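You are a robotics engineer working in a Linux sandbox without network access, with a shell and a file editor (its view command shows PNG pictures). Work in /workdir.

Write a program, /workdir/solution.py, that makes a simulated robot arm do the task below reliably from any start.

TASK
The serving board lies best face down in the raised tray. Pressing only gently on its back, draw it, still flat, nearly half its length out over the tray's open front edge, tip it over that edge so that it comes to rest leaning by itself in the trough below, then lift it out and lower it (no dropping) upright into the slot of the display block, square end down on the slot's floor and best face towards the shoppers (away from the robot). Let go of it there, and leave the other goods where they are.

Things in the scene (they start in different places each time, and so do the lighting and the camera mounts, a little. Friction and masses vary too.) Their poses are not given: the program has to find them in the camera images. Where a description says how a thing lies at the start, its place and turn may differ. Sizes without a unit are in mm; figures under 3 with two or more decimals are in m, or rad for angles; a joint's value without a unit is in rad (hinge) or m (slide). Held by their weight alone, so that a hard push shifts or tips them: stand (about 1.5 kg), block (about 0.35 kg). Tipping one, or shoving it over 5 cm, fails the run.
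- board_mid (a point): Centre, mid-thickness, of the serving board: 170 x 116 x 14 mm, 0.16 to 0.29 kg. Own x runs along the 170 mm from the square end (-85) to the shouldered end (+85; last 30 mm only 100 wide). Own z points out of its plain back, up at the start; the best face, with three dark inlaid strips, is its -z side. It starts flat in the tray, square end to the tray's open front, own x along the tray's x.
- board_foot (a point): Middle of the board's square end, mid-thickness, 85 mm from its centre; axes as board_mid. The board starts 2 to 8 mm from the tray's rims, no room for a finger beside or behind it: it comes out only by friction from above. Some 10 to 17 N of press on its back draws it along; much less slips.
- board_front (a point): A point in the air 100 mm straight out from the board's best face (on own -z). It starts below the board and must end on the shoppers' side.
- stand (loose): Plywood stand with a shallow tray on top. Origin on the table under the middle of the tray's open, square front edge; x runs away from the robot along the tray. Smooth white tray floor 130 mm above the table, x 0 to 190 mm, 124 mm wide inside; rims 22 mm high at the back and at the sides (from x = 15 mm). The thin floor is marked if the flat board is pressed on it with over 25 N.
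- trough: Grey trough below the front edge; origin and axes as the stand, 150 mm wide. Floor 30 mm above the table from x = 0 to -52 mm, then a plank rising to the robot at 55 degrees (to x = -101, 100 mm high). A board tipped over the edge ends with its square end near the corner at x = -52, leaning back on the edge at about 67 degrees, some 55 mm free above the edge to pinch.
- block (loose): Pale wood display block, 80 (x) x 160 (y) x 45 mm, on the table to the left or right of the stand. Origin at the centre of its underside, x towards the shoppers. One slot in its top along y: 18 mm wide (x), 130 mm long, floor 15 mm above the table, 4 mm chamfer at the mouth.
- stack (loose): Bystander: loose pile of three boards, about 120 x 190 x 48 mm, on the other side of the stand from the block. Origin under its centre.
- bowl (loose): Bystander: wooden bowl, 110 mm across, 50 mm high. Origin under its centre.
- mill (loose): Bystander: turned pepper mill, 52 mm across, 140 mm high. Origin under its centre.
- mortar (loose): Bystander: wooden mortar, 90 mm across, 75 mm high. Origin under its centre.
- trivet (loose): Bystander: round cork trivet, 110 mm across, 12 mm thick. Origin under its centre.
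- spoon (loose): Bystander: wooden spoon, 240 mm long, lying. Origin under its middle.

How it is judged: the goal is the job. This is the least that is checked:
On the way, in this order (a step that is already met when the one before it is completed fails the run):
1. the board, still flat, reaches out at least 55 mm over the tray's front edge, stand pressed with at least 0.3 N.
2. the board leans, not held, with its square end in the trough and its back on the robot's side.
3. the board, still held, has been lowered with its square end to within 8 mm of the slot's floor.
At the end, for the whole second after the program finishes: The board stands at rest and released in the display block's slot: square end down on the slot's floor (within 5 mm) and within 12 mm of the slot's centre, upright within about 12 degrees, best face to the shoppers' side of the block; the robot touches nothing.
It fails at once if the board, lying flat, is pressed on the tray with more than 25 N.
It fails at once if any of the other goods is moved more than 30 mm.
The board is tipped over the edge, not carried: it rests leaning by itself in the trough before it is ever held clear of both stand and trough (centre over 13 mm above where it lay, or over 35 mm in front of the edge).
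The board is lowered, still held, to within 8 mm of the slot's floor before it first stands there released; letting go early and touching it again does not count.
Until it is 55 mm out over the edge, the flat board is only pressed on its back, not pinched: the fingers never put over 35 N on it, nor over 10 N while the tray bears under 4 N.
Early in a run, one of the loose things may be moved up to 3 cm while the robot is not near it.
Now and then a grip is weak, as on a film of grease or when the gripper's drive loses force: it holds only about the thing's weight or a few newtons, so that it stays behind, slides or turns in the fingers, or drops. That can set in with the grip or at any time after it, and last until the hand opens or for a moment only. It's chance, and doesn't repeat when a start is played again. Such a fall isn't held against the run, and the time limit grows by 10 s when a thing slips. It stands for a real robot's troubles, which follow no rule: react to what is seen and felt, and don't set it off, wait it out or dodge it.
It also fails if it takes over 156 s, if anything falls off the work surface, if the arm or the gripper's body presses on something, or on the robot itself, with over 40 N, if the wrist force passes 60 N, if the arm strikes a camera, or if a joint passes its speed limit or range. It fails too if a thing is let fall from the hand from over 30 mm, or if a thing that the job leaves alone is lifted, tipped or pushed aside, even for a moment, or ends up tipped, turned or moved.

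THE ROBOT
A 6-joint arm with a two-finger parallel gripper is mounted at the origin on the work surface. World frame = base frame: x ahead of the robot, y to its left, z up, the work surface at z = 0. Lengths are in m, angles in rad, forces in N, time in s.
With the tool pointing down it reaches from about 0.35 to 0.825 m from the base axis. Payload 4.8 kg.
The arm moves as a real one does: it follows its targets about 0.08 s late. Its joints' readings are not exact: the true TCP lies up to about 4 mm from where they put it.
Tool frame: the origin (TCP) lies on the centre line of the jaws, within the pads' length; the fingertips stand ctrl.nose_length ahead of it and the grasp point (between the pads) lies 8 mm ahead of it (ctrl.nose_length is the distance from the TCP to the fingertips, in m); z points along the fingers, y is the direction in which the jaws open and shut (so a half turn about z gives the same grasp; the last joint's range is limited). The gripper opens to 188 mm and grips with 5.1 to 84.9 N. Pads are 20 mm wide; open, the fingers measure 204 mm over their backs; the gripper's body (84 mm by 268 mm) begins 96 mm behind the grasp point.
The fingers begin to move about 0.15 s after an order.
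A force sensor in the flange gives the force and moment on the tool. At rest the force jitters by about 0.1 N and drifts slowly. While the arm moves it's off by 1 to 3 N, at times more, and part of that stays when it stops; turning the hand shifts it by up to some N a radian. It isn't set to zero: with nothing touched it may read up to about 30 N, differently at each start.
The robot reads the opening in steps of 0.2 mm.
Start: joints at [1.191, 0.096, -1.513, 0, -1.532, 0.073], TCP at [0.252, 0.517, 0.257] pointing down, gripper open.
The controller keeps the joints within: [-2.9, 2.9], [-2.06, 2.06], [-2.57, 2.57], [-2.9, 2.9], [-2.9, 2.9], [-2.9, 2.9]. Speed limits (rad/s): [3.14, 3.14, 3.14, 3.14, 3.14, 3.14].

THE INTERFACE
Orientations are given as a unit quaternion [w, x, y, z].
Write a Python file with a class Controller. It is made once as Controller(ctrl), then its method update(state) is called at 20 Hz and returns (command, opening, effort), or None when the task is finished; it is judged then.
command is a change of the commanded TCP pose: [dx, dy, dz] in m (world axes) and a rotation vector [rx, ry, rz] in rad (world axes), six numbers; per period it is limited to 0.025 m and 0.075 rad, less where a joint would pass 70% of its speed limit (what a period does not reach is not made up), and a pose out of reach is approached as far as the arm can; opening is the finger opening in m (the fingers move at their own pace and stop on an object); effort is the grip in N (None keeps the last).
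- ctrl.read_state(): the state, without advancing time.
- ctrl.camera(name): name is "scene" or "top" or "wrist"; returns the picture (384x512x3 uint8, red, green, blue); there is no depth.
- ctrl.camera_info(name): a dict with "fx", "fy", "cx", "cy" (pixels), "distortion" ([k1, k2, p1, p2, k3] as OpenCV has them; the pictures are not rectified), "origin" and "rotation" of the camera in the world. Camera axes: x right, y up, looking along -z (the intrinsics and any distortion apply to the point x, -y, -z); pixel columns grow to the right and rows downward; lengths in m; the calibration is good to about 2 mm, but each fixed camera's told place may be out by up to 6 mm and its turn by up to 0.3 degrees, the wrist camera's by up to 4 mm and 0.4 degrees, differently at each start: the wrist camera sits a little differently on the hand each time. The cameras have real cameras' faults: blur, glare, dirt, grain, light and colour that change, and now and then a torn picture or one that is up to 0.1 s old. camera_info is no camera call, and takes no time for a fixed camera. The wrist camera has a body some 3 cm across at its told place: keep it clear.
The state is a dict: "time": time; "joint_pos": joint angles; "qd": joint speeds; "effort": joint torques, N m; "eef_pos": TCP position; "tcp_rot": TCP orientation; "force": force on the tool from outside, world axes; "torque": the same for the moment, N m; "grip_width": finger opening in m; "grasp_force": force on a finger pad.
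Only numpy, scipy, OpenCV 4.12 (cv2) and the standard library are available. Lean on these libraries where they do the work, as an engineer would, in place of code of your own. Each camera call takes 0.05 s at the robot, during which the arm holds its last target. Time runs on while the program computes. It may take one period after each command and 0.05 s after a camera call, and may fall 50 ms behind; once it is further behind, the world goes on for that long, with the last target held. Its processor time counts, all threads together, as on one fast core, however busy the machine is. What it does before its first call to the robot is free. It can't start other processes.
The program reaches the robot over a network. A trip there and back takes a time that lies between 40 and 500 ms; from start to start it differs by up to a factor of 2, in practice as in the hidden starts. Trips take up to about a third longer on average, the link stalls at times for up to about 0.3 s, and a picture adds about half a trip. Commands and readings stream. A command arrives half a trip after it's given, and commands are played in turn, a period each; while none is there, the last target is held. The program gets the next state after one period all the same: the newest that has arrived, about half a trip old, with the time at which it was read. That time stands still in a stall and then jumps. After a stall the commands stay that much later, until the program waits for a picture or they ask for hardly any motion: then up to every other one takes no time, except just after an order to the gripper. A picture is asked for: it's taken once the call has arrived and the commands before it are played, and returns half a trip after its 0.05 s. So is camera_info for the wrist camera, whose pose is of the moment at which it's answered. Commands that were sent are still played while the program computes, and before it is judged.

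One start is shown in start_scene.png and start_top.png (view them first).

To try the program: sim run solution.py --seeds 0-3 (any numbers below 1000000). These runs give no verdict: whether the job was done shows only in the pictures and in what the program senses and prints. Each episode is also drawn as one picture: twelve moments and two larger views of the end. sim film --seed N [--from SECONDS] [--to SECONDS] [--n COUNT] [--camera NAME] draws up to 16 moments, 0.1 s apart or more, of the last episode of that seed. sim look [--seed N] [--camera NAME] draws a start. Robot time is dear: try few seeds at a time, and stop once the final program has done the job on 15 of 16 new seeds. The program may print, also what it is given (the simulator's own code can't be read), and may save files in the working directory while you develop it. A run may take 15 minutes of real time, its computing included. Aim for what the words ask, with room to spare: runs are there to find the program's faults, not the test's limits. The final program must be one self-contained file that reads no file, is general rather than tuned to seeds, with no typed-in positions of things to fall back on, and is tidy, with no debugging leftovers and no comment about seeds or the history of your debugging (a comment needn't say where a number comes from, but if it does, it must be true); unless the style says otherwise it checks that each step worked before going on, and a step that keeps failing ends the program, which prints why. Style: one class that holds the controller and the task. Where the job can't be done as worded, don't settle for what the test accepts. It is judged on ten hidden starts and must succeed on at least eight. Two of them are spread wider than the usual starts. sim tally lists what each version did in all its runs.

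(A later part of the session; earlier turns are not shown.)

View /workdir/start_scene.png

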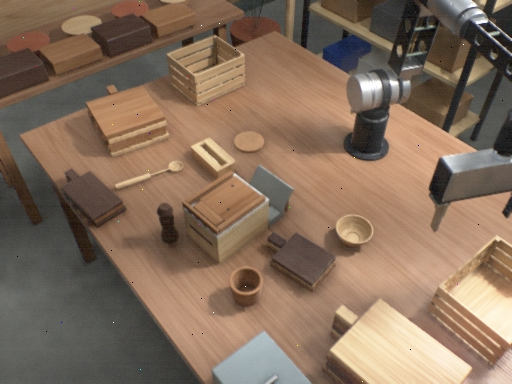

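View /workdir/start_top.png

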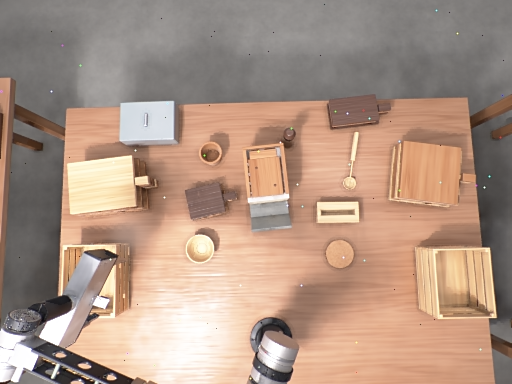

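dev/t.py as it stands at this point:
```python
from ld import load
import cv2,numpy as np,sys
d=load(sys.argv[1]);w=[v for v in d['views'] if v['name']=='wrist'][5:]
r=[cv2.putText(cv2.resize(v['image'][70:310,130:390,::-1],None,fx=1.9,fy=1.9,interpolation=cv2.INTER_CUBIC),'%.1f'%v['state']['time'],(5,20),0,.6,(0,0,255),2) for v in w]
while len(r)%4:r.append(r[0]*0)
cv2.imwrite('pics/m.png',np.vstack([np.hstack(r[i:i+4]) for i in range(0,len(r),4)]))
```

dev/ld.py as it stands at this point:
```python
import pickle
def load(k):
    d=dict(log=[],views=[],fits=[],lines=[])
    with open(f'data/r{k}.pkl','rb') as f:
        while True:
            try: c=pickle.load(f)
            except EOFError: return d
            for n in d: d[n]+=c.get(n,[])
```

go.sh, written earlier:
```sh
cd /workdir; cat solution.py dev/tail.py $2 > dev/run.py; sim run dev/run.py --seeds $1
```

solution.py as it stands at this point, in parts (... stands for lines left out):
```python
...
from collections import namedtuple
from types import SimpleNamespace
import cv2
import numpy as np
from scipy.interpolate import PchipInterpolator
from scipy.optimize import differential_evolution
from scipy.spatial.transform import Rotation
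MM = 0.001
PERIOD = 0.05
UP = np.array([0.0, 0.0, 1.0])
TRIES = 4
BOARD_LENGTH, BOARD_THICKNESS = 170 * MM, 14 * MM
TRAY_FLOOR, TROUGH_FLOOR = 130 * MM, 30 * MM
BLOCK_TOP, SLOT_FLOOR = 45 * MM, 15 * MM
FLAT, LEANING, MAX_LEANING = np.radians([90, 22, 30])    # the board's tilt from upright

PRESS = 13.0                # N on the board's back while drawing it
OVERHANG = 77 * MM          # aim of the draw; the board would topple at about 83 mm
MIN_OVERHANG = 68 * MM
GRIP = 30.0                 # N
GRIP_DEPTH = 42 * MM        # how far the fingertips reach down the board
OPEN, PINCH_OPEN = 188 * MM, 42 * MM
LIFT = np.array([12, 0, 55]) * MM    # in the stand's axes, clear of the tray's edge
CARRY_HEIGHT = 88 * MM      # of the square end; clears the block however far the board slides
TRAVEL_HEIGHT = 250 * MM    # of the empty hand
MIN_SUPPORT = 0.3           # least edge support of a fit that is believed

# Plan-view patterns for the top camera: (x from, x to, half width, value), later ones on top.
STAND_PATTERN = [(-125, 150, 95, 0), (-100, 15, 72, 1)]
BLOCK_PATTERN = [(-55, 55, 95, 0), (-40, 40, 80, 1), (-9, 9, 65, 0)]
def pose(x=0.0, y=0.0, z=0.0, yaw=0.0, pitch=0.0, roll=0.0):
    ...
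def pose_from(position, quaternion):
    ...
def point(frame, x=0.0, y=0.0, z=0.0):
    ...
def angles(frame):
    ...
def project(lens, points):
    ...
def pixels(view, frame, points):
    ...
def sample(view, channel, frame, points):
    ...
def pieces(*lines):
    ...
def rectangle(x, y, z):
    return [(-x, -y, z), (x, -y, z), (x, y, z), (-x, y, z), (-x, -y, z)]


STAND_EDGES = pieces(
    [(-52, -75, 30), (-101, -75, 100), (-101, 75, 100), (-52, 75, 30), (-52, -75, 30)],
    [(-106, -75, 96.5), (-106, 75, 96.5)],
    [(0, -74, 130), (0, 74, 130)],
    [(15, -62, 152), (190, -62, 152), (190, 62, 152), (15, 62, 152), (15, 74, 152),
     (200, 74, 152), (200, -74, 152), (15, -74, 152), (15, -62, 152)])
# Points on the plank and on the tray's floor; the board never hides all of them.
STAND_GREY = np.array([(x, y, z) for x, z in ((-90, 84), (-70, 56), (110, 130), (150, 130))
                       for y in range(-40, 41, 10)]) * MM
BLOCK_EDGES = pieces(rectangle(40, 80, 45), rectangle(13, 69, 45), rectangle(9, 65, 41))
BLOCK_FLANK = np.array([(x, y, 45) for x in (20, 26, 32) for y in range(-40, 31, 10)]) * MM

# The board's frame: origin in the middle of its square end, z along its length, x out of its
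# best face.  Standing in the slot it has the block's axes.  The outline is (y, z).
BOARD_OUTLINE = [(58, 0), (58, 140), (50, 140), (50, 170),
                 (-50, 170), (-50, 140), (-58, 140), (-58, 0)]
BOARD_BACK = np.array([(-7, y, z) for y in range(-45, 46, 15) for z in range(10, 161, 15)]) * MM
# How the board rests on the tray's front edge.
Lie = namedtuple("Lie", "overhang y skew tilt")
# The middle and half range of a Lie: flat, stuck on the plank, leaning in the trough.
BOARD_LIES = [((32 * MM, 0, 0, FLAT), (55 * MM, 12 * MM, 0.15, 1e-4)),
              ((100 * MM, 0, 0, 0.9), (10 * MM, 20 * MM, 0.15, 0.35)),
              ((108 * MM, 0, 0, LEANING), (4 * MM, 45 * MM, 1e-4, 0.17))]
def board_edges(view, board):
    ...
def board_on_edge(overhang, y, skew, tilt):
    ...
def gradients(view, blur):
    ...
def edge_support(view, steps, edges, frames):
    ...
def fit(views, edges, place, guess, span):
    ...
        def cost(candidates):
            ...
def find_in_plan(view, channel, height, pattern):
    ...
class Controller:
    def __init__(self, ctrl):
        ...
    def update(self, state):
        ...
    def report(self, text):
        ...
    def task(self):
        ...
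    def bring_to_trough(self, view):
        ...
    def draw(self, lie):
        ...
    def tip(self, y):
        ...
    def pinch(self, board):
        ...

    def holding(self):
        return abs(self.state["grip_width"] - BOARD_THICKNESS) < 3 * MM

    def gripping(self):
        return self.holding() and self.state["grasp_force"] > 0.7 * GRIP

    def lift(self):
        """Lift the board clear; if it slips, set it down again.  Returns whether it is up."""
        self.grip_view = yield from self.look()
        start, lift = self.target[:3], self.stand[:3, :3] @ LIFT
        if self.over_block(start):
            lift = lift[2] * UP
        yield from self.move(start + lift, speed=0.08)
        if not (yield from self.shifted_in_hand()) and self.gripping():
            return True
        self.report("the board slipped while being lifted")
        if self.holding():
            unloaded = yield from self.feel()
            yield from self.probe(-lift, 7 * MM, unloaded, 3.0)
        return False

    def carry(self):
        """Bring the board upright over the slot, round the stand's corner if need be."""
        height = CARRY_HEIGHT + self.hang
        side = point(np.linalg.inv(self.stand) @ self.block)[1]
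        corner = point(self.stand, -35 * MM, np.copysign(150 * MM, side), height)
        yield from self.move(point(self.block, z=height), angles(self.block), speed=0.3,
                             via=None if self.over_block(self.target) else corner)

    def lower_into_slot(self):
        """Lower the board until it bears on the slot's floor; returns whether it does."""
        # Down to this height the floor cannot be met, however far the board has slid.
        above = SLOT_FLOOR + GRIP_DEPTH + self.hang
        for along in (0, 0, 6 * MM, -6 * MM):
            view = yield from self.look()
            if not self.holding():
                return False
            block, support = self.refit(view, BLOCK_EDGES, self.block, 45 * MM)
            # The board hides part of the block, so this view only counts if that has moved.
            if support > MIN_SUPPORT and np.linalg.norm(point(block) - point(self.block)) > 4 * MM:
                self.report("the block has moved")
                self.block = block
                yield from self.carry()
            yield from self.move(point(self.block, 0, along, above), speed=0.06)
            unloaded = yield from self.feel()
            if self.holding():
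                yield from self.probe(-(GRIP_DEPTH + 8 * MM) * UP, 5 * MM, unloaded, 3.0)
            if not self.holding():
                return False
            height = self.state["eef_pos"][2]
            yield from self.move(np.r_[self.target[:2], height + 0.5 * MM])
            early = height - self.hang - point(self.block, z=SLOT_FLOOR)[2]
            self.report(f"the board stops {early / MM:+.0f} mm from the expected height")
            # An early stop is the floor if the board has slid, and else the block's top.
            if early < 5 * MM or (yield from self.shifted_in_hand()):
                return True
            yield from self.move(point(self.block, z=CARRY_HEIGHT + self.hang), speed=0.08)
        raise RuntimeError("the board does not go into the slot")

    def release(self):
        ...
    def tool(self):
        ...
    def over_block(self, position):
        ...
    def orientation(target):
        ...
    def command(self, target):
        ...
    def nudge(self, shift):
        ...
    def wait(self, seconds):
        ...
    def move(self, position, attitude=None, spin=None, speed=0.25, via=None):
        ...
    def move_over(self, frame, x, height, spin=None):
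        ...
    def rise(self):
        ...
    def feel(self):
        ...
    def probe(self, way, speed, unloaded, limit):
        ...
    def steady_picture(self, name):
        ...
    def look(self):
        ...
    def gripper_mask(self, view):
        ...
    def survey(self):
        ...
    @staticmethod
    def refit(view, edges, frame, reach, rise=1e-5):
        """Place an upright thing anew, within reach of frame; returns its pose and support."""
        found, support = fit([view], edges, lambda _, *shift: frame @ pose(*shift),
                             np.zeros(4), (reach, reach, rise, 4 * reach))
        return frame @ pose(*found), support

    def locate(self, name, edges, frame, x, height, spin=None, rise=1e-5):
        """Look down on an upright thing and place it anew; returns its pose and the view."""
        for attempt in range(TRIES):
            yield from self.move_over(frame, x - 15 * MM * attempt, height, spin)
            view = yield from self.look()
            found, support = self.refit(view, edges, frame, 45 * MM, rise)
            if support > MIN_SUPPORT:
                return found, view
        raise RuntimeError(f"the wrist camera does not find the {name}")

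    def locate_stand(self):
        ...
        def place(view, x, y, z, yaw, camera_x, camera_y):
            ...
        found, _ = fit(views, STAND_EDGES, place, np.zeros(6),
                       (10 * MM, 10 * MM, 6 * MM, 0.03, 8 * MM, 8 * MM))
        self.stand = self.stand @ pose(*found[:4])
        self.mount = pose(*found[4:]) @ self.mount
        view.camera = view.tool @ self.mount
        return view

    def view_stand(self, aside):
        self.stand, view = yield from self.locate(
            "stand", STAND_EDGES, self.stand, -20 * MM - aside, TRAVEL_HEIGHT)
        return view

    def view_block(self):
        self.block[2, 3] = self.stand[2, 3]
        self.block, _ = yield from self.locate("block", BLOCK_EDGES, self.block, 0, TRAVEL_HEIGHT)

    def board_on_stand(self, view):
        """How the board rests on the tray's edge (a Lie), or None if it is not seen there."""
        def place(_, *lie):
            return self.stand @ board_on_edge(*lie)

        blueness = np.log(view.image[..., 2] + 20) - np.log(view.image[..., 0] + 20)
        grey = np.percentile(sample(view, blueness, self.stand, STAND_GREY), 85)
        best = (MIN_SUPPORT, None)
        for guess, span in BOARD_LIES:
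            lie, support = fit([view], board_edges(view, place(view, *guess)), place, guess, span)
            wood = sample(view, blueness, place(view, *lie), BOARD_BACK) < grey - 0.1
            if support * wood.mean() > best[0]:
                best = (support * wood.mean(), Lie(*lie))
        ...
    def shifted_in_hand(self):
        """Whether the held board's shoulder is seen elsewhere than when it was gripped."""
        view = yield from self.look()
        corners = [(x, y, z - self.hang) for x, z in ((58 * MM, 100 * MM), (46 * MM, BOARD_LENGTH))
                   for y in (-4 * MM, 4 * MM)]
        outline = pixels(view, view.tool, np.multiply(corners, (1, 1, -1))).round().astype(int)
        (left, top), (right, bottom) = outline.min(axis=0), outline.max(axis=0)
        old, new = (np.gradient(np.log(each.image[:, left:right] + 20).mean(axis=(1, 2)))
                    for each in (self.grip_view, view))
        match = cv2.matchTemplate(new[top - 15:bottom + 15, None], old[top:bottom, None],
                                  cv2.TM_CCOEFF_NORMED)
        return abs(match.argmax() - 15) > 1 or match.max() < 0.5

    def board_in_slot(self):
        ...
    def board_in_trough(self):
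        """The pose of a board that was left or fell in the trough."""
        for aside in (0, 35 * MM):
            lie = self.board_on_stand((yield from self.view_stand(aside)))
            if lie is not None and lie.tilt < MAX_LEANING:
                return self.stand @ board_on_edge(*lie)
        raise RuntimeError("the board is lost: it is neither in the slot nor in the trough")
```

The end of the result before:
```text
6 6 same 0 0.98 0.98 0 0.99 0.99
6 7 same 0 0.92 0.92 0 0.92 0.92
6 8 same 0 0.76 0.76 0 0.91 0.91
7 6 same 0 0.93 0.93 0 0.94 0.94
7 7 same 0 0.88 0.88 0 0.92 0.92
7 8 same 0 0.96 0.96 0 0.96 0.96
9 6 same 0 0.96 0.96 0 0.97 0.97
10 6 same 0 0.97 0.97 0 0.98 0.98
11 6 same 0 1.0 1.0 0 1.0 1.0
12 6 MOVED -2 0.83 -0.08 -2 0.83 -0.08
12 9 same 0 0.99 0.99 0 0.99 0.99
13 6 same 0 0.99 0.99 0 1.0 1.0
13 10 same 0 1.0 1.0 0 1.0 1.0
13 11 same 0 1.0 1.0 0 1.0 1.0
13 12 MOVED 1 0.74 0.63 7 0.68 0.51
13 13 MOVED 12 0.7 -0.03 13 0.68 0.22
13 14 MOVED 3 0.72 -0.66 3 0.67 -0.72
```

```bash
cd /workdir; python3 - <<'E'
s=open('solution.py').read()
def sub(a,b,new):
    global s
    i=s.index(a);j=s.index(b,i) if b else len(s);s=s[:i]+new+s[j:]
def rep(a,b):
    global s
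    assert a in s,a
    s=s.replace(a,b)
sub("LIFT = np.array","CARRY_HEIGHT","FIRST_LIFT = 25 * MM        # less than GRIP_DEPTH: a board that slips stays between the fingers\n")
sub("    def lift(self)","    def lower_into",'''    def lift(self):
        """Lift the board a little; if it slips, set it down again.  Returns whether it is up."""
        self.grip_view = yield from self.look()
        if self.over_block(self.target):
            yield from self.move(self.target[:3] + FIRST_LIFT * UP, speed=0.06)
        else:
            yield from self.slide_up(FIRST_LIFT, np.radians(18))
        if not (yield from self.shifted_in_hand()) and self.gripping():
            return True
        self.report("the board slipped while being lifted")
        if self.holding():
            unloaded = yield from self.feel()
            way = -FIRST_LIFT * pose(*self.target[:6])[:3, 2]
            yield from self.probe(way, 6 * MM, unloaded, 3.0)
        return False

    def slide_up(self, lift, tilt):
        """Raise the board just clear of the tray's edge, so steeply that a fall misses the plank."""
        y = point(np.linalg.inv(self.stand), *self.target[:3])[1]
        overhang = (TRAY_FLOOR - TROUGH_FLOOR - lift) / np.cos(tilt)
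        hand = self.stand @ board_on_edge(overhang, y, 0, tilt) @ pose(-5 * MM, 0, self.hang)
        yield from self.move(point(hand), angles(hand), speed=0.07)

    def carry(self):
        """Bring the board upright over the slot; from the trough, round the stand's corner."""
        height, corner = CARRY_HEIGHT + self.hang, None
        if not self.over_block(self.target):
            yield from self.slide_up(CARRY_HEIGHT - TROUGH_FLOOR, np.radians(13))
            side = point(np.linalg.inv(self.stand) @ self.block)[1]
            corner = point(self.stand, -30 * MM, np.copysign(150 * MM, side), height)
        yield from self.move(point(self.block, z=height), angles(self.block), speed=0.3, via=corner)

''')
sub("            block, support = self.refit(view, BLOCK","            yield from self.move(point(self.block, 0, along",'''            self.block = self.follow(view, BLOCK_EDGES, self.block)
            yield from self.carry()
''')
rep("            # An early stop is the floor if the board has slid, and else the block's top.\n            if early < 5 * MM or","            # A stop at the height of the slot's mouth is the floor only if the board has slid.\n            if early < 22 * MM or")
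rep("            yield from self.move(point(self.block, z=CARRY_HEIGHT + self.hang), speed=0.08)\n","            yield from self.move(point(self.block, 0, along, CARRY_HEIGHT + self.hang), speed=0.08)\n")
rep("    def locate(self",'''    def follow(self, view, edges, frame):
        """The pose of a thing that may be partly hidden: as before, unless it has clearly moved."""
        _, unmoved = self.refit(view, edges, frame, 1.5 * MM)
        found, support = self.refit(view, edges, frame, 45 * MM)
        return found if support > unmoved + 0.06 else frame

    def locate(self''')
sub("    def view_stand","    def view_block",'''    def view_stand(self, aside):
        yield from self.move_over(self.stand, -20 * MM - aside, TRAVEL_HEIGHT)
        view = yield from self.look()
        self.stand = self.follow(view, STAND_EDGES, self.stand)
        return view

''')
rep("((58 * MM, 100 * MM), (46 * MM, BOARD_LENGTH))","((58 * MM, 120 * MM), (44 * MM, BOARD_LENGTH))")
rep("new[top - 15:bottom + 15, None]","new[top - 1:bottom + 1, None]")
rep("return abs(match.argmax() - 15) > 1 or match.max() < 0.5","return match.max() < 0.77")
rep("((108 * MM, 0, 0, LEANING), (4 * MM, 45 * MM, 1e-4, 0.17))","((107 * MM, 0, 0, LEANING), (5 * MM, 45 * MM, 1e-4, 0.2))")
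open('solution.py','w').write(s)
E
cat >> dev/tail.py <<'E'
_mt = cv2.matchTemplate
def _tap(a, b, m):
    r = _mt(a, b, m)
    if r.size == 3: print('      match', r.ravel())
    return r
cv2.matchTemplate = _tap
_C1 = Controller
class Controller(_C1):
    def follow(s, view, edges, frame):
        r = super().follow(view, edges, frame)
        print('      follow', point(np.linalg.inv(frame) @ r), '%.2f %.2f' % (FITS[-2][3], FITS[-1][3]))
        return r
E
cat > dev/inj3.py <<'E'
_C2 = Controller
class Controller(_C2):
    nl_ = 0; gap = None
    def update(s, st):
        r = super().update(st)
        if r is not None and s.gap:
            s.gap[0] -= 1
            if s.gap[0] < 0:
                r = (r[0], s.gap[2], r[2]); s.gap[1] -= 1
                if s.gap[1] == 0: s.gap = None
        return r
    def slide_up(s, lift, tilt):
        s.nl_ += 1
        yield from super().slide_up(lift, tilt)
        if s.nl_ == 1: s.gap = [0, 6, .016]       # slides back during the first lift
        if s.nl_ == 3:                            # falls from the top of the second
            s.gap = [0, 10, .017]
            yield from s.wait(0.6)
E
bash dev/go.sh 105 dev/inj3.py;python3 dev/t.py 15
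```

View /workdir/pics/m.png

```text
seed 105: ran (105.15 s, 3.01 s of it while the program computed)
  peaks (forces smoothed over 0.04 s; joint_speed as a share of its limit): {'wrist_N': 16.86, 'joint_speed': 0.45}
  printed:
    /workdir/data/r15.pkl
      13.0 s  drawing the board from -22 mm overhang
          follow [0. 0. 0.] 0.44 0.46
      31.1 s  tipping the board at 76 mm overhang
          follow [0. 0. 0.] 0.45 0.48
      46.1 s  the board leans at 67 degrees
          match [-0.2423 -0.459  -0.3371]
      54.8 s  the board slipped while being lifted
          follow [0. 0. 0.] 0.45 0.48
          match [0.6167 0.996  0.5974]
      74.5 s  the board fell from the fingers
          follow [0. 0. 0.] 0.40 0.39
      88.2 s  no firm grip on the board
          follow [0. 0. 0.] 0.39 0.39
      98.6 s  no firm grip on the board
          follow [0. 0. 0.] 0.39 0.39
     103.4 s  stopping: the board could not be stood in the slot
    pictures 37 looks 15
seed 105 drawn, picture: /workdir/pics/film_17_105.png
1 run
```

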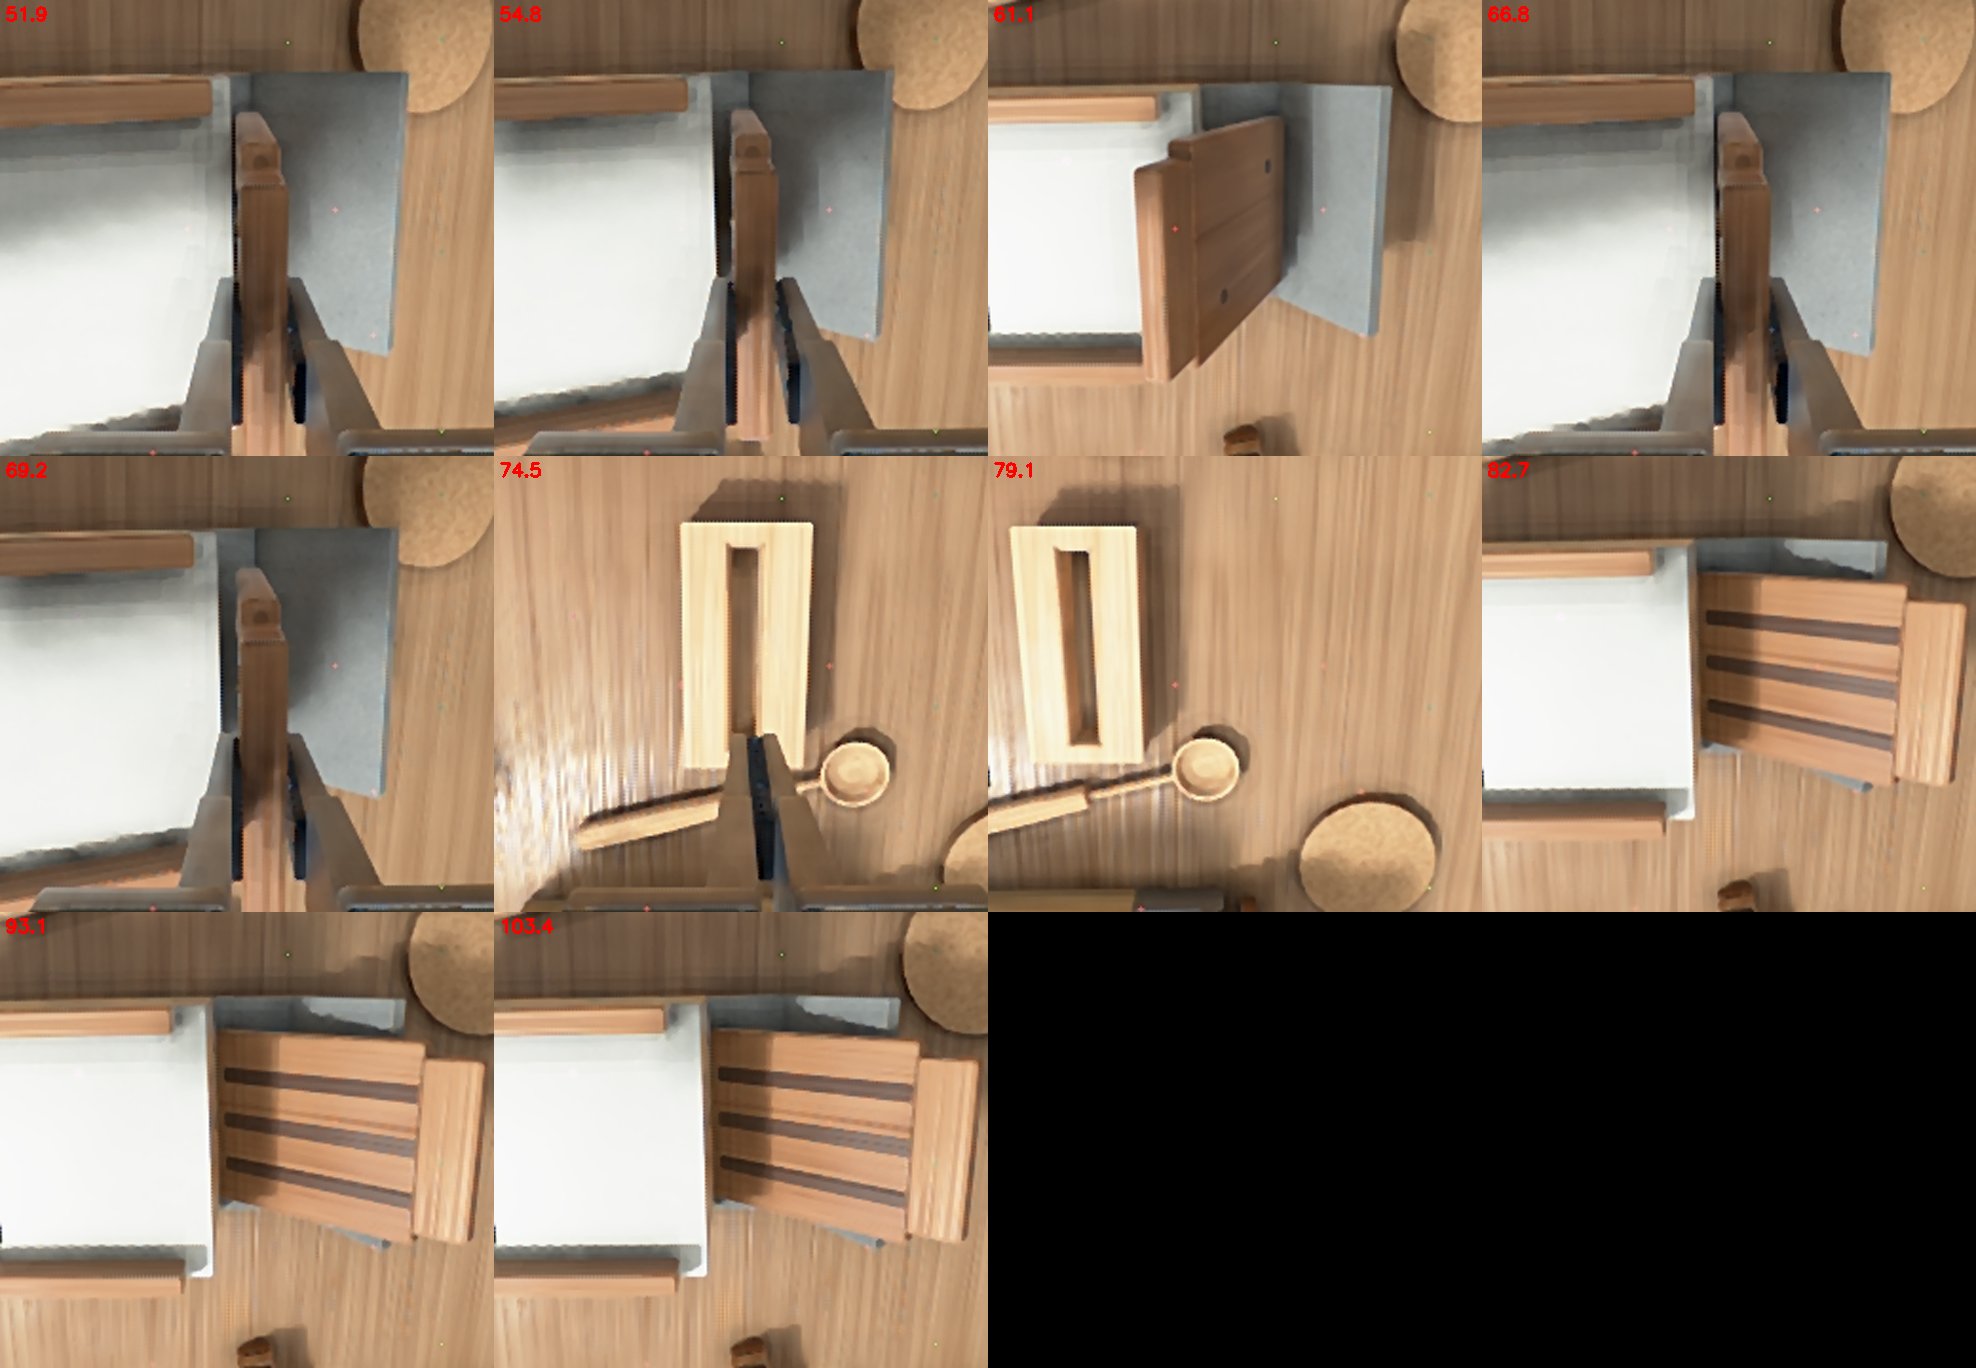

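```bash
cd /workdir; python3 - <<'E'
s=open('solution.py').read()
def rep(a,b):
    global s
    assert a in s,a
    s=s.replace(a,b)
rep("            if support * wood.mean() > best[0]:\n                best = (support * wood.mean(), Lie(*lie))","            score = support * wood.mean() ** 2\n            if score > best[0]:\n                best = (score, Lie(*lie))")
rep('"""Raise the board just clear of the tray\'s edge, so steeply that a fall misses the plank."""','"""Raise the board by lift, keeping it just clear of the tray\'s edge."""')
rep("it is neither in the slot nor in the trough","it neither stands in the slot nor leans on the tray")
rep('''        raise RuntimeError("the board is lost: it neither stands in the slot nor leans on the tray")''','''        raise RuntimeError("the board is lost: neither in the slot nor leaning on the tray's edge")''')
open('solution.py','w').write(s)
E
cat solution.py; awk 'length>100' solution.py
cat > dev/off5.py <<'E'
import sys;sys.path.insert(0,'dev')
exec(open('solution.py').read())
from ld import load
def V(v): return SimpleNamespace(image=v['image'].astype(np.float32),**v['view'])
for k,idx in ((8,(2,4,5)),(12,(4,7)),(15,(4,7,12,13))):
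    W=[v for v in load(k)['views'] if v['name']=='wrist'];c=Controller.__new__(Controller);c.stand=W[4]['stand']
    for i in idx:
        l=c.board_on_stand(V(W[i]));print(k,i,l and np.round(l,3))
E
python3 dev/off5.py
```

```text
"""Draw a serving board out of its tray, tip it into the trough, stand it in the display block.

The top camera finds the stand and the block roughly; the wrist camera then places them and
the board by fitting their edges.  Each task step is a generator that yields one command a
period.  Readings arrive late, so whatever may end in contact is done slowly.
"""
from collections import namedtuple
from types import SimpleNamespace

import cv2
import numpy as np
from scipy.interpolate import PchipInterpolator
from scipy.optimize import differential_evolution
from scipy.spatial.transform import Rotation

MM = 0.001
PERIOD = 0.05
UP = np.array([0.0, 0.0, 1.0])
TRIES = 4

BOARD_LENGTH, BOARD_THICKNESS = 170 * MM, 14 * MM
TRAY_FLOOR, TROUGH_FLOOR = 130 * MM, 30 * MM
BLOCK_TOP, SLOT_FLOOR = 45 * MM, 15 * MM

FLAT, LEANING, MAX_LEANING = np.radians([90, 22, 30])    # the board's tilt from upright

PRESS = 13.0                # N on the board's back while drawing it
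OVERHANG = 77 * MM          # aim of the draw; the board would topple at about 83 mm
MIN_OVERHANG = 68 * MM
GRIP = 30.0                 # N
GRIP_DEPTH = 42 * MM        # how far the fingertips reach down the board
OPEN, PINCH_OPEN = 188 * MM, 42 * MM
FIRST_LIFT = 25 * MM        # less than GRIP_DEPTH: a board that slips stays between the fingers
CARRY_HEIGHT = 88 * MM      # of the square end; clears the block however far the board slides
TRAVEL_HEIGHT = 250 * MM    # of the empty hand
MIN_SUPPORT = 0.3           # least edge support of a fit that is believed

# Plan-view patterns for the top camera: (x from, x to, half width, value), later ones on top.
STAND_PATTERN = [(-125, 150, 95, 0), (-100, 15, 72, 1)]
BLOCK_PATTERN = [(-55, 55, 95, 0), (-40, 40, 80, 1), (-9, 9, 65, 0)]


def pose(x=0.0, y=0.0, z=0.0, yaw=0.0, pitch=0.0, roll=0.0):
    """4x4 pose(s); the arguments may be arrays."""
    values = np.stack(np.broadcast_arrays(x, y, z, yaw, pitch, roll), axis=-1).astype(float)
    result = np.tile(np.eye(4), values.shape[:-1] + (1, 1))
    result[..., :3, :3] = Rotation.from_euler("ZYX", values[..., 3:]).as_matrix()
    result[..., :3, 3] = values[..., :3]
    return result


def pose_from(position, quaternion):
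    result = pose(*position)
    result[:3, :3] = Rotation.from_quat(quaternion, scalar_first=True).as_matrix()
    return result


def point(frame, x=0.0, y=0.0, z=0.0):
    return frame[:3, :3] @ [x, y, z] + frame[:3, 3]


def angles(frame):
    """Yaw, pitch and roll."""
    return Rotation.from_matrix(frame[:3, :3]).as_euler("ZYX")


def project(lens, points):
    """Pixels of points given in camera axes."""
    x, y = -points[..., 0] / points[..., 2], points[..., 1] / points[..., 2]
    k1, k2, p1, p2, k3 = lens["distortion"]
    r = np.minimum(x * x + y * y, 1.5)
    radial = 1 + r * (k1 + r * (k2 + r * k3))
    u = x * radial + 2 * p1 * x * y + p2 * (r + 2 * x * x)
    v = y * radial + 2 * p2 * x * y + p1 * (r + 2 * y * y)
    return np.stack([lens["fx"] * u + lens["cx"], lens["fy"] * v + lens["cy"]], axis=-1)


def pixels(view, frame, points):
    """Pixels of points (n x 3) given in one frame or in each of many."""
    relative = np.linalg.inv(view.camera) @ frame
    turned = points @ np.swapaxes(relative[..., :3, :3], -1, -2)
    return project(view.lens, turned + relative[..., None, :3, 3])


def sample(view, channel, frame, points):
    """The channel's values at those of the points that the gripper does not hide."""
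    column, row = pixels(view, frame, points).round().clip(0, (511, 383)).astype(int).T
    return channel[row, column][~view.hidden[row, column]]


def pieces(*lines):
    """Cut polylines (mm) into short straight pieces (m)."""
    result = []
    for line in lines:
        for start, end in zip(line, line[1:]):
            count = max(1, round(np.linalg.norm(np.subtract(end, start)) / 30))
            knots = np.linspace(start, end, count + 1)
            result += zip(knots, knots[1:])
    return np.array(result) * MM


def rectangle(x, y, z):
    return [(-x, -y, z), (x, -y, z), (x, y, z), (-x, y, z), (-x, -y, z)]


STAND_EDGES = pieces(
    [(-52, -75, 30), (-101, -75, 100), (-101, 75, 100), (-52, 75, 30), (-52, -75, 30)],
    [(-106, -75, 96.5), (-106, 75, 96.5)],
    [(0, -74, 130), (0, 74, 130)],
    [(15, -62, 152), (190, -62, 152), (190, 62, 152), (15, 62, 152), (15, 74, 152),
     (200, 74, 152), (200, -74, 152), (15, -74, 152), (15, -62, 152)])
# Points on the plank and on the tray's floor; the board never hides all of them.
STAND_GREY = np.array([(x, y, z) for x, z in ((-90, 84), (-70, 56), (110, 130), (150, 130))
                       for y in range(-40, 41, 10)]) * MM
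BLOCK_EDGES = pieces(rectangle(40, 80, 45), rectangle(13, 69, 45), rectangle(9, 65, 41))
BLOCK_FLANK = np.array([(x, y, 45) for x in (20, 26, 32) for y in range(-40, 31, 10)]) * MM

# The board's frame: origin in the middle of its square end, z along its length, x out of its
# best face.  Standing in the slot it has the block's axes.  The outline is (y, z).
BOARD_OUTLINE = [(58, 0), (58, 140), (50, 140), (50, 170),
                 (-50, 170), (-50, 140), (-58, 140), (-58, 0)]
BOARD_BACK = np.array([(-7, y, z) for y in range(-45, 46, 15) for z in range(10, 161, 15)]) * MM
# How the board rests on the tray's front edge.
Lie = namedtuple("Lie", "overhang y skew tilt")
# The middle and half range of a Lie: flat, stuck on the plank, leaning in the trough.
BOARD_LIES = [((32 * MM, 0, 0, FLAT), (55 * MM, 12 * MM, 0.15, 1e-4)),
              ((100 * MM, 0, 0, 0.9), (10 * MM, 20 * MM, 0.15, 0.35)),
              ((107 * MM, 0, 0, LEANING), (5 * MM, 45 * MM, 1e-4, 0.2))]


def board_edges(view, board):
    """The board's silhouette and the corners of those narrow sides that face the camera."""
    eye = (np.linalg.inv(board) @ view.camera)[:3, 3] / MM
    lines = []
    for a, b in zip(BOARD_OUTLINE, BOARD_OUTLINE[1:] + BOARD_OUTLINE[:1]):
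        side_seen = np.dot(eye[1:] - a, (b[1] - a[1], a[0] - b[0])) > 0
        for x in (-7, 7):
            if side_seen != (eye[0] / x > 1):
                lines.append([(x, *a), (x, *b)])
        if side_seen:
            lines += [[(-7, *a), (7, *a)], [(-7, *b), (7, *b)]]
    return pieces(*lines)


def board_on_edge(overhang, y, skew, tilt):
    """The board in the stand's frame, resting on the tray's front edge."""
    return (pose(0, y, TRAY_FLOOR, pitch=tilt, roll=skew)
            @ pose(-BOARD_THICKNESS / 2, 0, -overhang))


def gradients(view, blur):
    """Steps in brightness and in blueness across columns and rows, none on the gripper."""
    red, green, blue = np.moveaxis(np.log(view.image + 20), -1, 0)
    channels = np.dstack([(red + green + blue) / 3, blue - red])
    channels = cv2.GaussianBlur(channels, (0, 0), blur)
    steps = np.dstack([cv2.Sobel(channels, -1, 1, 0), cv2.Sobel(channels, -1, 0, 1)])
    steps[view.hidden] = 0
    return steps * (blur / 3)


def edge_support(view, steps, edges, frames):
    """For each candidate frame, how well the picture shows the edges there (0 to 1)."""
    ends = pixels(view, frames, edges.reshape(-1, 3)).astype(np.float32)
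    start, along = ends[:, ::2], ends[:, 1::2] - ends[:, ::2]
    mean = sum(cv2.remap(steps, start + share * along, None, cv2.INTER_LINEAR)
               for share in (0.1, 0.3, 0.5, 0.7, 0.9)) / 5
    along /= np.linalg.norm(along, axis=-1, keepdims=True) + 1e-6
    step = np.linalg.norm(mean[..., :2] * along[..., 1:] - mean[..., 2:] * along[..., :1], axis=-1)
    return np.mean(step / (step + 0.12), axis=-1)


def fit(views, edges, place, guess, span):
    """Parameters within guess +- span for which place(view, *parameters) best fits the views."""
    best, span = np.array(guess, float), np.array(span, float)
    low, high = best - span, best + span
    for blur, share, population in ((2.5, 1.0, 40), (1.0, 0.25, 15)):
        steps = [gradients(view, blur) for view in views]

        def cost(candidates):
            return -np.mean([edge_support(view, step, edges, place(view, *candidates))
                             for view, step in zip(views, steps)], axis=0)

        bounds = zip(np.maximum(best - share * span, low), np.minimum(best + share * span, high))
        result = differential_evolution(
            cost, list(bounds), strategy="randtobest1bin", popsize=population, maxiter=50,
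            tol=0.002, recombination=0.9, polish=False, vectorized=True, updating="deferred",
            rng=0)
        best = result.x
    return best, -result.fun


def find_in_plan(view, channel, height, pattern):
    """Pose of the best match of a pattern in a plan view within reach, and its correlation."""
    cell, half = 4 * MM, 40
    x, y = np.meshgrid(np.arange(0.18, 0.84, cell), np.arange(-0.66, 0.66, cell), indexing="ij")
    grid = np.stack([x, y, np.full_like(x, height)], axis=-1)
    plan = cv2.remap(channel, pixels(view, np.eye(4), grid).astype(np.float32), None,
                     cv2.INTER_LINEAR, borderMode=cv2.BORDER_REPLICATE)
    a, b = np.mgrid[-half:half + 1, -half:half + 1] * cell / MM
    best = (None, -1.0)
    for yaw in np.radians(np.arange(-36, 37, 3)):
        u, v = a * np.cos(yaw) + b * np.sin(yaw), b * np.cos(yaw) - a * np.sin(yaw)
        template, mask = np.zeros((2,) + a.shape, np.float32)
        for start, end, width, value in pattern:
            inside = (u >= start) & (u <= end) & (abs(v) <= width)
            template[inside], mask[inside] = value, 1
        count = mask.sum()
        template = mask * (template - template.sum() / count)
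        match, total, squares = (cv2.matchTemplate(image, kernel, cv2.TM_CCORR) for image, kernel
                                 in ((plan, template), (plan, mask), (plan * plan, mask)))
        spread = np.maximum(squares - total ** 2 / count, 0) + count * 0.03 ** 2
        score = match / np.sqrt(spread) / np.linalg.norm(template)
        if score.max() > best[1]:
            index = tuple(np.add(np.unravel_index(score.argmax(), score.shape), half))
            best = (pose(x[index], y[index], yaw=yaw), score.max())
    return best


class Controller:
    def __init__(self, ctrl):
        self.ctrl = ctrl
        self.nose = ctrl.nose_length
        self.hang = BOARD_LENGTH - GRIP_DEPTH + self.nose    # from the TCP to the square end
        self.lenses = {name: ctrl.camera_info(name) for name in ("top", "wrist")}
        self.state = ctrl.read_state()
        told = self.lenses["wrist"]
        self.mount = np.linalg.inv(self.tool()) @ pose_from(told["origin"], told["rotation"])
        # The commanded pose: position, yaw, pitch and roll of the hand, and the tool's spin in
        # it.  The hand's z points up the fingers; at a spin of +-90 degrees the jaws shut along x.
        self.target = np.r_[self.state["eef_pos"], 0, 0, 0, angles(self.tool())[0]]
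        self.opening = OPEN
        self.stand = self.block = self.grip_view = None
        self.steps = self.task()

    def update(self, state):
        self.state = state
        try:
            return next(self.steps), self.opening, GRIP
        except StopIteration:
            return None
        except RuntimeError as error:
            self.report(f"stopping: {error}")
            return None

    def report(self, text):
        print(f"{self.state['time']:6.1f} s  {text}")

    # ---- The task

    def task(self):
        self.survey()
        view = yield from self.locate_stand()
        board = yield from self.bring_to_trough(view)
        for _ in range(TRIES):
            lowered = False
            if (yield from self.pinch(board)) and (yield from self.lift()):
                yield from self.carry()
                lowered = yield from self.lower_into_slot()
                if not lowered:
                    self.report("the board fell from the fingers")
            yield from self.release()
            if self.over_block(self.target) and (yield from self.board_in_slot()):
                if lowered:
                    self.report("the board stands in the slot")
                    return
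                board = self.block @ pose(z=SLOT_FLOOR)
            else:
                board = yield from self.board_in_trough()
        raise RuntimeError("the board could not be stood in the slot")

    def bring_to_trough(self, view):
        """Draw and tip the board until it is seen leaning in the trough; returns its pose."""
        for _ in range(TRIES + 2):
            lie, aside = self.board_on_stand(view), 0
            if lie is None:
                self.report("the board is not seen on the stand")
                aside = 35 * MM
            elif lie.tilt < MAX_LEANING:
                self.report(f"the board leans at {90 - np.degrees(lie.tilt):.0f} degrees")
                return self.stand @ board_on_edge(*lie)
            elif lie.overhang < MIN_OVERHANG:
                self.report(f"drawing the board from {lie.overhang / MM:.0f} mm overhang")
                yield from self.draw(lie)
            else:
                self.report(f"tipping the board at {lie.overhang / MM:.0f} mm overhang")
                yield from self.tip(lie.y)
                yield from self.view_block()
            view = yield from self.view_stand(aside)
        raise RuntimeError("the board could not be brought to lean in the trough")

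    def draw(self, lie):
        """Press the shut fingers on the board's back and draw it out to OVERHANG."""
        self.opening = 0.0
        spot = point(self.stand @ board_on_edge(*lie), -BOARD_THICKNESS / 2, 0, 113 * MM)
        spot += self.nose * UP
        above = np.r_[spot[:2], TRAY_FLOOR + BOARD_THICKNESS + self.nose + 6 * MM]
        yield from self.move(above, via=above + 25 * MM * UP, speed=0.07)
        unloaded = yield from self.feel()
        if not (yield from self.probe(-13 * MM * UP, 1.5 * MM, unloaded, 3.0)):
            raise RuntimeError("the fingers do not meet the board")
        start = self.state["eef_pos"]
        # The touch tells how much of the height seen was the camera's own offset.
        self.stand = pose(z=start[2] - spot[2]) @ self.stand
        self.mount = pose(z=spot[2] - start[2]) @ self.mount

        # Friction in the joints hides part of the press until the arm slides, so the press
        # starts from a small set depth and is regulated only from then on.
        yield from self.move(np.r_[self.target[:2], start[2] - 0.7 * MM])
        outward, left, speed = -self.stand[:3, 0], OVERHANG - lie.overhang, 2 * MM
        while left > 0:
            speed = min(speed + 10 * MM * PERIOD, 20 * MM)
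            step = min(speed * PERIOD, left)
            left -= step
            excess = self.state["force"][2] - unloaded[2] - PRESS
            sliding = (self.state["eef_pos"] - start) @ outward > 1 * MM
            ease = 0.08 * MM * PERIOD * excess if sliding or excess > 0 else 0.0
            yield self.nudge(outward * step + UP * ease)
        yield from self.wait(0.3)
        yield from self.move(self.target[:3] + 10 * MM * UP, speed=0.03)

    def tip(self, y):
< truncated lines 322-357 >
...t[:3] + FIRST_LIFT * UP, speed=0.06)
        else:
            yield from self.slide_up(FIRST_LIFT, np.radians(18))
        if not (yield from self.shifted_in_hand()) and self.gripping():
            return True
        self.report("the board slipped while being lifted")
        if self.holding():
            unloaded = yield from self.feel()
            way = -FIRST_LIFT * pose(*self.target[:6])[:3, 2]
            yield from self.probe(way, 6 * MM, unloaded, 3.0)
        return False

    def slide_up(self, lift, tilt):
        """Raise the board by lift, keeping it just clear of the tray's edge."""
        y = point(np.linalg.inv(self.stand), *self.target[:3])[1]
        overhang = (TRAY_FLOOR - TROUGH_FLOOR - lift) / np.cos(tilt)
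        hand = self.stand @ board_on_edge(overhang, y, 0, tilt) @ pose(-5 * MM, 0, self.hang)
        yield from self.move(point(hand), angles(hand), speed=0.07)

    def carry(self):
        """Bring the board upright over the slot; from the trough, round the stand's corner."""
        height, corner = CARRY_HEIGHT + self.hang, None
        if not self.over_block(self.target):
            yield from self.slide_up(CARRY_HEIGHT - TROUGH_FLOOR, np.radians(13))
            side = point(np.linalg.inv(self.stand) @ self.block)[1]
            corner = point(self.stand, -30 * MM, np.copysign(150 * MM, side), height)
        yield from self.move(point(self.block, z=height), angles(self.block), speed=0.3, via=corner)

    def lower_into_slot(self):
        """Lower the board until it bears on the slot's floor; returns whether it does."""
        # Down to this height the floor cannot be met, however far the board has slid.
        above = SLOT_FLOOR + GRIP_DEPTH + self.hang
        for along in (0, 0, 6 * MM, -6 * MM):
            view = yield from self.look()
            if not self.holding():
                return False
            self.block = self.follow(view, BLOCK_EDGES, self.block)
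            yield from self.carry()
            yield from self.move(point(self.block, 0, along, above), speed=0.06)
            unloaded = yield from self.feel()
            if self.holding():
                yield from self.probe(-(GRIP_DEPTH + 8 * MM) * UP, 5 * MM, unloaded, 3.0)
            if not self.holding():
                return False
            height = self.state["eef_pos"][2]
            yield from self.move(np.r_[self.target[:2], height + 0.5 * MM])
            early = height - self.hang - point(self.block, z=SLOT_FLOOR)[2]
            self.report(f"the board stops {early / MM:+.0f} mm from the expected height")
            # A stop at the height of the slot's mouth is the floor only if the board has slid.
            if early < 22 * MM or (yield from self.shifted_in_hand()):
                return True
            yield from self.move(point(self.block, 0, along, CARRY_HEIGHT + self.hang), speed=0.08)
        raise RuntimeError("the board does not go into the slot")

    def release(self):
        """Open the fingers and draw them off along their length."""
        self.opening = OPEN / 2 if self.over_block(self.target) else PINCH_OPEN
        yield from self.wait(0.7)
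        yield from self.move(point(pose(*self.target[:6]), z=GRIP_DEPTH + 15 * MM), speed=0.1)
        yield from self.rise()

    # ---- Motion

    def tool(self):
        return pose_from(self.state["eef_pos"], self.state["tcp_rot"])

    def over_block(self, position):
        return np.linalg.norm(position[:2] - self.block[:2, 3]) < 80 * MM

    @staticmethod
    def orientation(target):
        return (Rotation.from_euler("ZYX", target[3:6])
                * Rotation.from_euler("ZX", [target[6], np.pi]))

    def command(self, target):
        turn = self.orientation(target) * self.orientation(self.target).inv()
        change = np.r_[target[:3] - self.target[:3], turn.as_rotvec()]
        self.target = target
        return change

    def nudge(self, shift):
        return self.command(self.target + np.r_[shift, 0, 0, 0, 0])

    def wait(self, seconds):
        for _ in range(round(seconds / PERIOD)):
            yield np.zeros(6)

    def move(self, position, attitude=None, spin=None, speed=0.25, via=None):
        """Move smoothly; with a via point, the hand has finished turning when it passes that."""
        turned = np.r_[self.target[3:6] if attitude is None else attitude,
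                       self.target[6] if spin is None else spin]
        stops = [position] if via is None else [via, position]
        knots = np.array([self.target] + [np.r_[stop, turned] for stop in stops])
        legs = np.diff(knots, axis=0)
        turns = np.linalg.norm(np.c_[legs[:, 3] + legs[:, 6], legs[:, 4:6]], axis=1)
        seconds = np.maximum(np.linalg.norm(legs[:, :3], axis=1) / speed, turns / 1.35).clip(0.25)
        path = PchipInterpolator(np.r_[0, np.cumsum(seconds)] / seconds.sum(), knots)
        for phase in np.linspace(0, np.pi, int(seconds.sum() * np.pi / 2 / PERIOD) + 2)[1:]:
            yield self.command(path((1 - np.cos(phase)) / 2))

    def move_over(self, frame, x, height, spin=None):
        yield from self.move(point(frame, x, 0, height), (angles(frame)[0], 0, 0), spin)

    def rise(self):
        yield from self.move(np.r_[self.target[:2], max(self.target[2], TRAVEL_HEIGHT)])
        self.opening = OPEN

    def feel(self):
        """The force reading, once the readings show the arm at rest at its target."""
        yield from self.wait(0.3)
        readings = []
        for _ in range(60):
            before = self.state["time"]
            yield np.zeros(6)
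            near = np.linalg.norm(self.state["eef_pos"] - self.target[:3]) < 9 * MM
            if not near or np.abs(self.state["qd"]).max() > 0.01:
                readings = []
            elif self.state["time"] > before:
                readings.append(self.state["force"])
                if len(readings) == 7:
                    return np.median(readings[2:], axis=0)
        return self.state["force"]

    def probe(self, way, speed, unloaded, limit):
        """Go down the way until something keeps pushing up with limit N; True if it did."""
        count, over = round(np.linalg.norm(way) / (speed * PERIOD)), 0
        for _ in range(count):
            yield self.nudge(way / count)
            over = over + 1 if (self.state["force"] - unloaded)[2] > limit else 0
            if over >= 2:
                if ((yield from self.feel()) - unloaded)[2] > limit:
                    return True
                over = 0
        return ((yield from self.feel()) - unloaded)[2] > limit

    # ---- Seeing

    def steady_picture(self, name):
        """The mean of two pictures that agree, which leaves out torn and stale ones."""
        taken = []
        for _ in range(5):
            image = cv2.medianBlur(self.ctrl.camera(name), 3).astype(np.float32)
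            grey = np.log(image.mean(axis=2) + 20)
            detail = cv2.GaussianBlur(grey, (0, 0), 1.5) - cv2.GaussianBlur(grey, (0, 0), 4)
            for other, other_detail in taken:
                bands = [part.reshape(24, -1) for part in (detail - other_detail, detail)]
                if np.all(bands[0].std(axis=1) < 0.5 * bands[1].std(axis=1) + 0.004):
                    return (image + other) / 2
            taken.append((image, detail))
        return image

    def look(self):
        """A wrist view from rest; also takes out what the arm is off its target."""
        yield from self.wait(0.5)
        image = self.steady_picture("wrist")
        yield np.zeros(6)
        tool = self.tool()
        view = SimpleNamespace(image=image, lens=self.lenses["wrist"], tool=tool,
                               camera=tool @ self.mount)
        view.hidden = self.gripper_mask(view)
        turn = self.orientation(self.target) * Rotation.from_matrix(tool[:3, :3]).inv()
        yield np.r_[self.target[:3] - tool[:3, 3], turn.as_rotvec()] * (not self.holding())
        return view

    def gripper_mask(self, view):
        """The pixels of the wrist picture that the fingers and the gripper's body cover."""
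        mask = np.zeros(view.image.shape[:2], np.uint8)
        gap = self.state["grip_width"] / 2 / MM
        for side in (-1, 1):
            for sections in (((21, 12, 9), (-45, 12, 12)), ((-38, 16, 16), (-90, 18, 20))):
                corners = [(x, side * (gap + y), z) for z, width, thickness in sections
                           for x in (-width, width) for y in (-3, thickness)]
                outline = pixels(view, view.tool, np.array(corners) * MM).astype(np.int32)
                cv2.fillConvexPoly(mask, cv2.convexHull(outline), 1)
        mask[312:] = 1
        return mask > 0

    def survey(self):
        """Rough poses of the stand and the block from the top camera."""
        told = self.lenses["top"]
        view = SimpleNamespace(lens=told, camera=pose_from(told["origin"], told["rotation"]))
        for _ in range(TRIES):
            red, green, blue = cv2.split(np.log(self.steady_picture("top") + 8))
            self.stand, stand_score = find_in_plan(view, blue - red, 115 * MM, STAND_PATTERN)
            self.block, block_score = find_in_plan(view, green, BLOCK_TOP, BLOCK_PATTERN)
            if min(stand_score, block_score) > 0.5:
                return
        raise RuntimeError("the top camera does not show the stand and the block")

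    @staticmethod
    def refit(view, edges, frame, reach, rise=1e-5):
        """Place an upright thing anew, within reach of frame; returns its pose and support."""
        found, support = fit([view], edges, lambda _, *shift: frame @ pose(*shift),
                             np.zeros(4), (reach, reach, rise, 4 * reach))
        return frame @ pose(*found), support

    def follow(self, view, edges, frame):
        """The pose of a thing that may be partly hidden: as before, unless it has clearly moved."""
        _, unmoved = self.refit(view, edges, frame, 1.5 * MM)
        found, support = self.refit(view, edges, frame, 45 * MM)
        return found if support > unmoved + 0.06 else frame

    def locate(self, name, edges, frame, x, height, spin=None, rise=1e-5):
        """Look down on an upright thing and place it anew; returns its pose and the view."""
        for attempt in range(TRIES):
            yield from self.move_over(frame, x - 15 * MM * attempt, height, spin)
            view = yield from self.look()
            found, support = self.refit(view, edges, frame, 45 * MM, rise)
            if support > MIN_SUPPORT:
                return found, view
        raise RuntimeError(f"the wrist camera does not find the {name}")

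    def locate_stand(self):
        """View the stand from both sides, which also tells how the camera sits on the hand."""
        spin = np.copysign(np.pi / 2, self.block[1, 3])
        for _ in range(TRIES):
            views = []
            for side in (-1, 1):
                before = self.stand
                self.stand, view = yield from self.locate(
                    "stand", STAND_EDGES, before, 45 * MM, TRAVEL_HEIGHT, side * spin, 8 * MM)
                views.append(view)
            if np.linalg.norm(point(self.stand) - point(before)) < 15 * MM:
                break
        else:
            raise RuntimeError("the two views of the stand do not agree")

        def place(view, x, y, z, yaw, camera_x, camera_y):
            apparent = view.tool @ pose(-camera_x, -camera_y) @ np.linalg.inv(view.tool)
            return apparent @ self.stand @ pose(x, y, z, yaw)

        found, _ = fit(views, STAND_EDGES, place, np.zeros(6),
                       (10 * MM, 10 * MM, 6 * MM, 0.03, 8 * MM, 8 * MM))
        self.stand = self.stand @ pose(*found[:4])
        self.mount = pose(*found[4:]) @ self.mount
        view.camera = view.tool @ self.mount
        return view

    def view_stand(self, aside):
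        yield from self.move_over(self.stand, -20 * MM - aside, TRAVEL_HEIGHT)
        view = yield from self.look()
        self.stand = self.follow(view, STAND_EDGES, self.stand)
        return view

    def view_block(self):
        self.block[2, 3] = self.stand[2, 3]
        self.block, _ = yield from self.locate("block", BLOCK_EDGES, self.block, 0, TRAVEL_HEIGHT)

    def board_on_stand(self, view):
        """How the board rests on the tray's edge (a Lie), or None if it is not seen there."""
        def place(_, *lie):
            return self.stand @ board_on_edge(*lie)

        blueness = np.log(view.image[..., 2] + 20) - np.log(view.image[..., 0] + 20)
        grey = np.percentile(sample(view, blueness, self.stand, STAND_GREY), 85)
        best = (MIN_SUPPORT, None)
        for guess, span in BOARD_LIES:
            lie, support = fit([view], board_edges(view, place(view, *guess)), place, guess, span)
            wood = sample(view, blueness, place(view, *lie), BOARD_BACK) < grey - 0.1
            score = support * wood.mean() ** 2
            if score > best[0]:
                best = (score, Lie(*lie))
        return best[1]

    def shifted_in_hand(self):
        """Whether the held board's shoulder is seen elsewhere than when it was gripped."""
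        view = yield from self.look()
        corners = [(x, y, z - self.hang) for x, z in ((58 * MM, 120 * MM), (44 * MM, BOARD_LENGTH))
                   for y in (-4 * MM, 4 * MM)]
        outline = pixels(view, view.tool, np.multiply(corners, (1, 1, -1))).round().astype(int)
        (left, top), (right, bottom) = outline.min(axis=0), outline.max(axis=0)
        old, new = (np.gradient(np.log(each.image[:, left:right] + 20).mean(axis=(1, 2)))
                    for each in (self.grip_view, view))
        match = cv2.matchTemplate(new[top - 1:bottom + 1, None], old[top:bottom, None],
                                  cv2.TM_CCOEFF_NORMED)
        return match.max() < 0.77

    def board_in_slot(self):
        """Whether, seen from the robot's side, the reddish board hides half the pale block."""
        self.block, view = yield from self.locate(
            "block", BLOCK_EDGES, self.block, -105 * MM, TRAVEL_HEIGHT)
        redness = np.log(view.image[..., 0] + 20) - np.log(view.image[..., 1] + 20)
        near, far = (np.median(sample(view, redness, self.block, BLOCK_FLANK * (side, 1, 1)))
                     for side in (-1, 1))
        return far - near > 0.03

    def board_in_trough(self):
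        """The pose of a board that was left or fell in the trough."""
        for aside in (0, 35 * MM):
            lie = self.board_on_stand((yield from self.view_stand(aside)))
            if lie is not None and lie.tilt < MAX_LEANING:
                return self.stand @ board_on_edge(*lie)
        raise RuntimeError("the board is lost: neither in the slot nor leaning on the tray's edge")
8 2 [ 0.075 -0.004 -0.005  1.571]
8 4 [ 0.11  -0.004  0.     0.395]
8 5 [ 0.11  -0.003 -0.     0.399]
12 4 [ 0.108 -0.002 -0.     0.394]
12 7 [ 0.106 -0.001  0.     0.379]
15 4 [ 0.102  0.008 -0.     0.394]
15 7 [0.102 0.008 0.    0.395]
15 12 None
15 13 None
```

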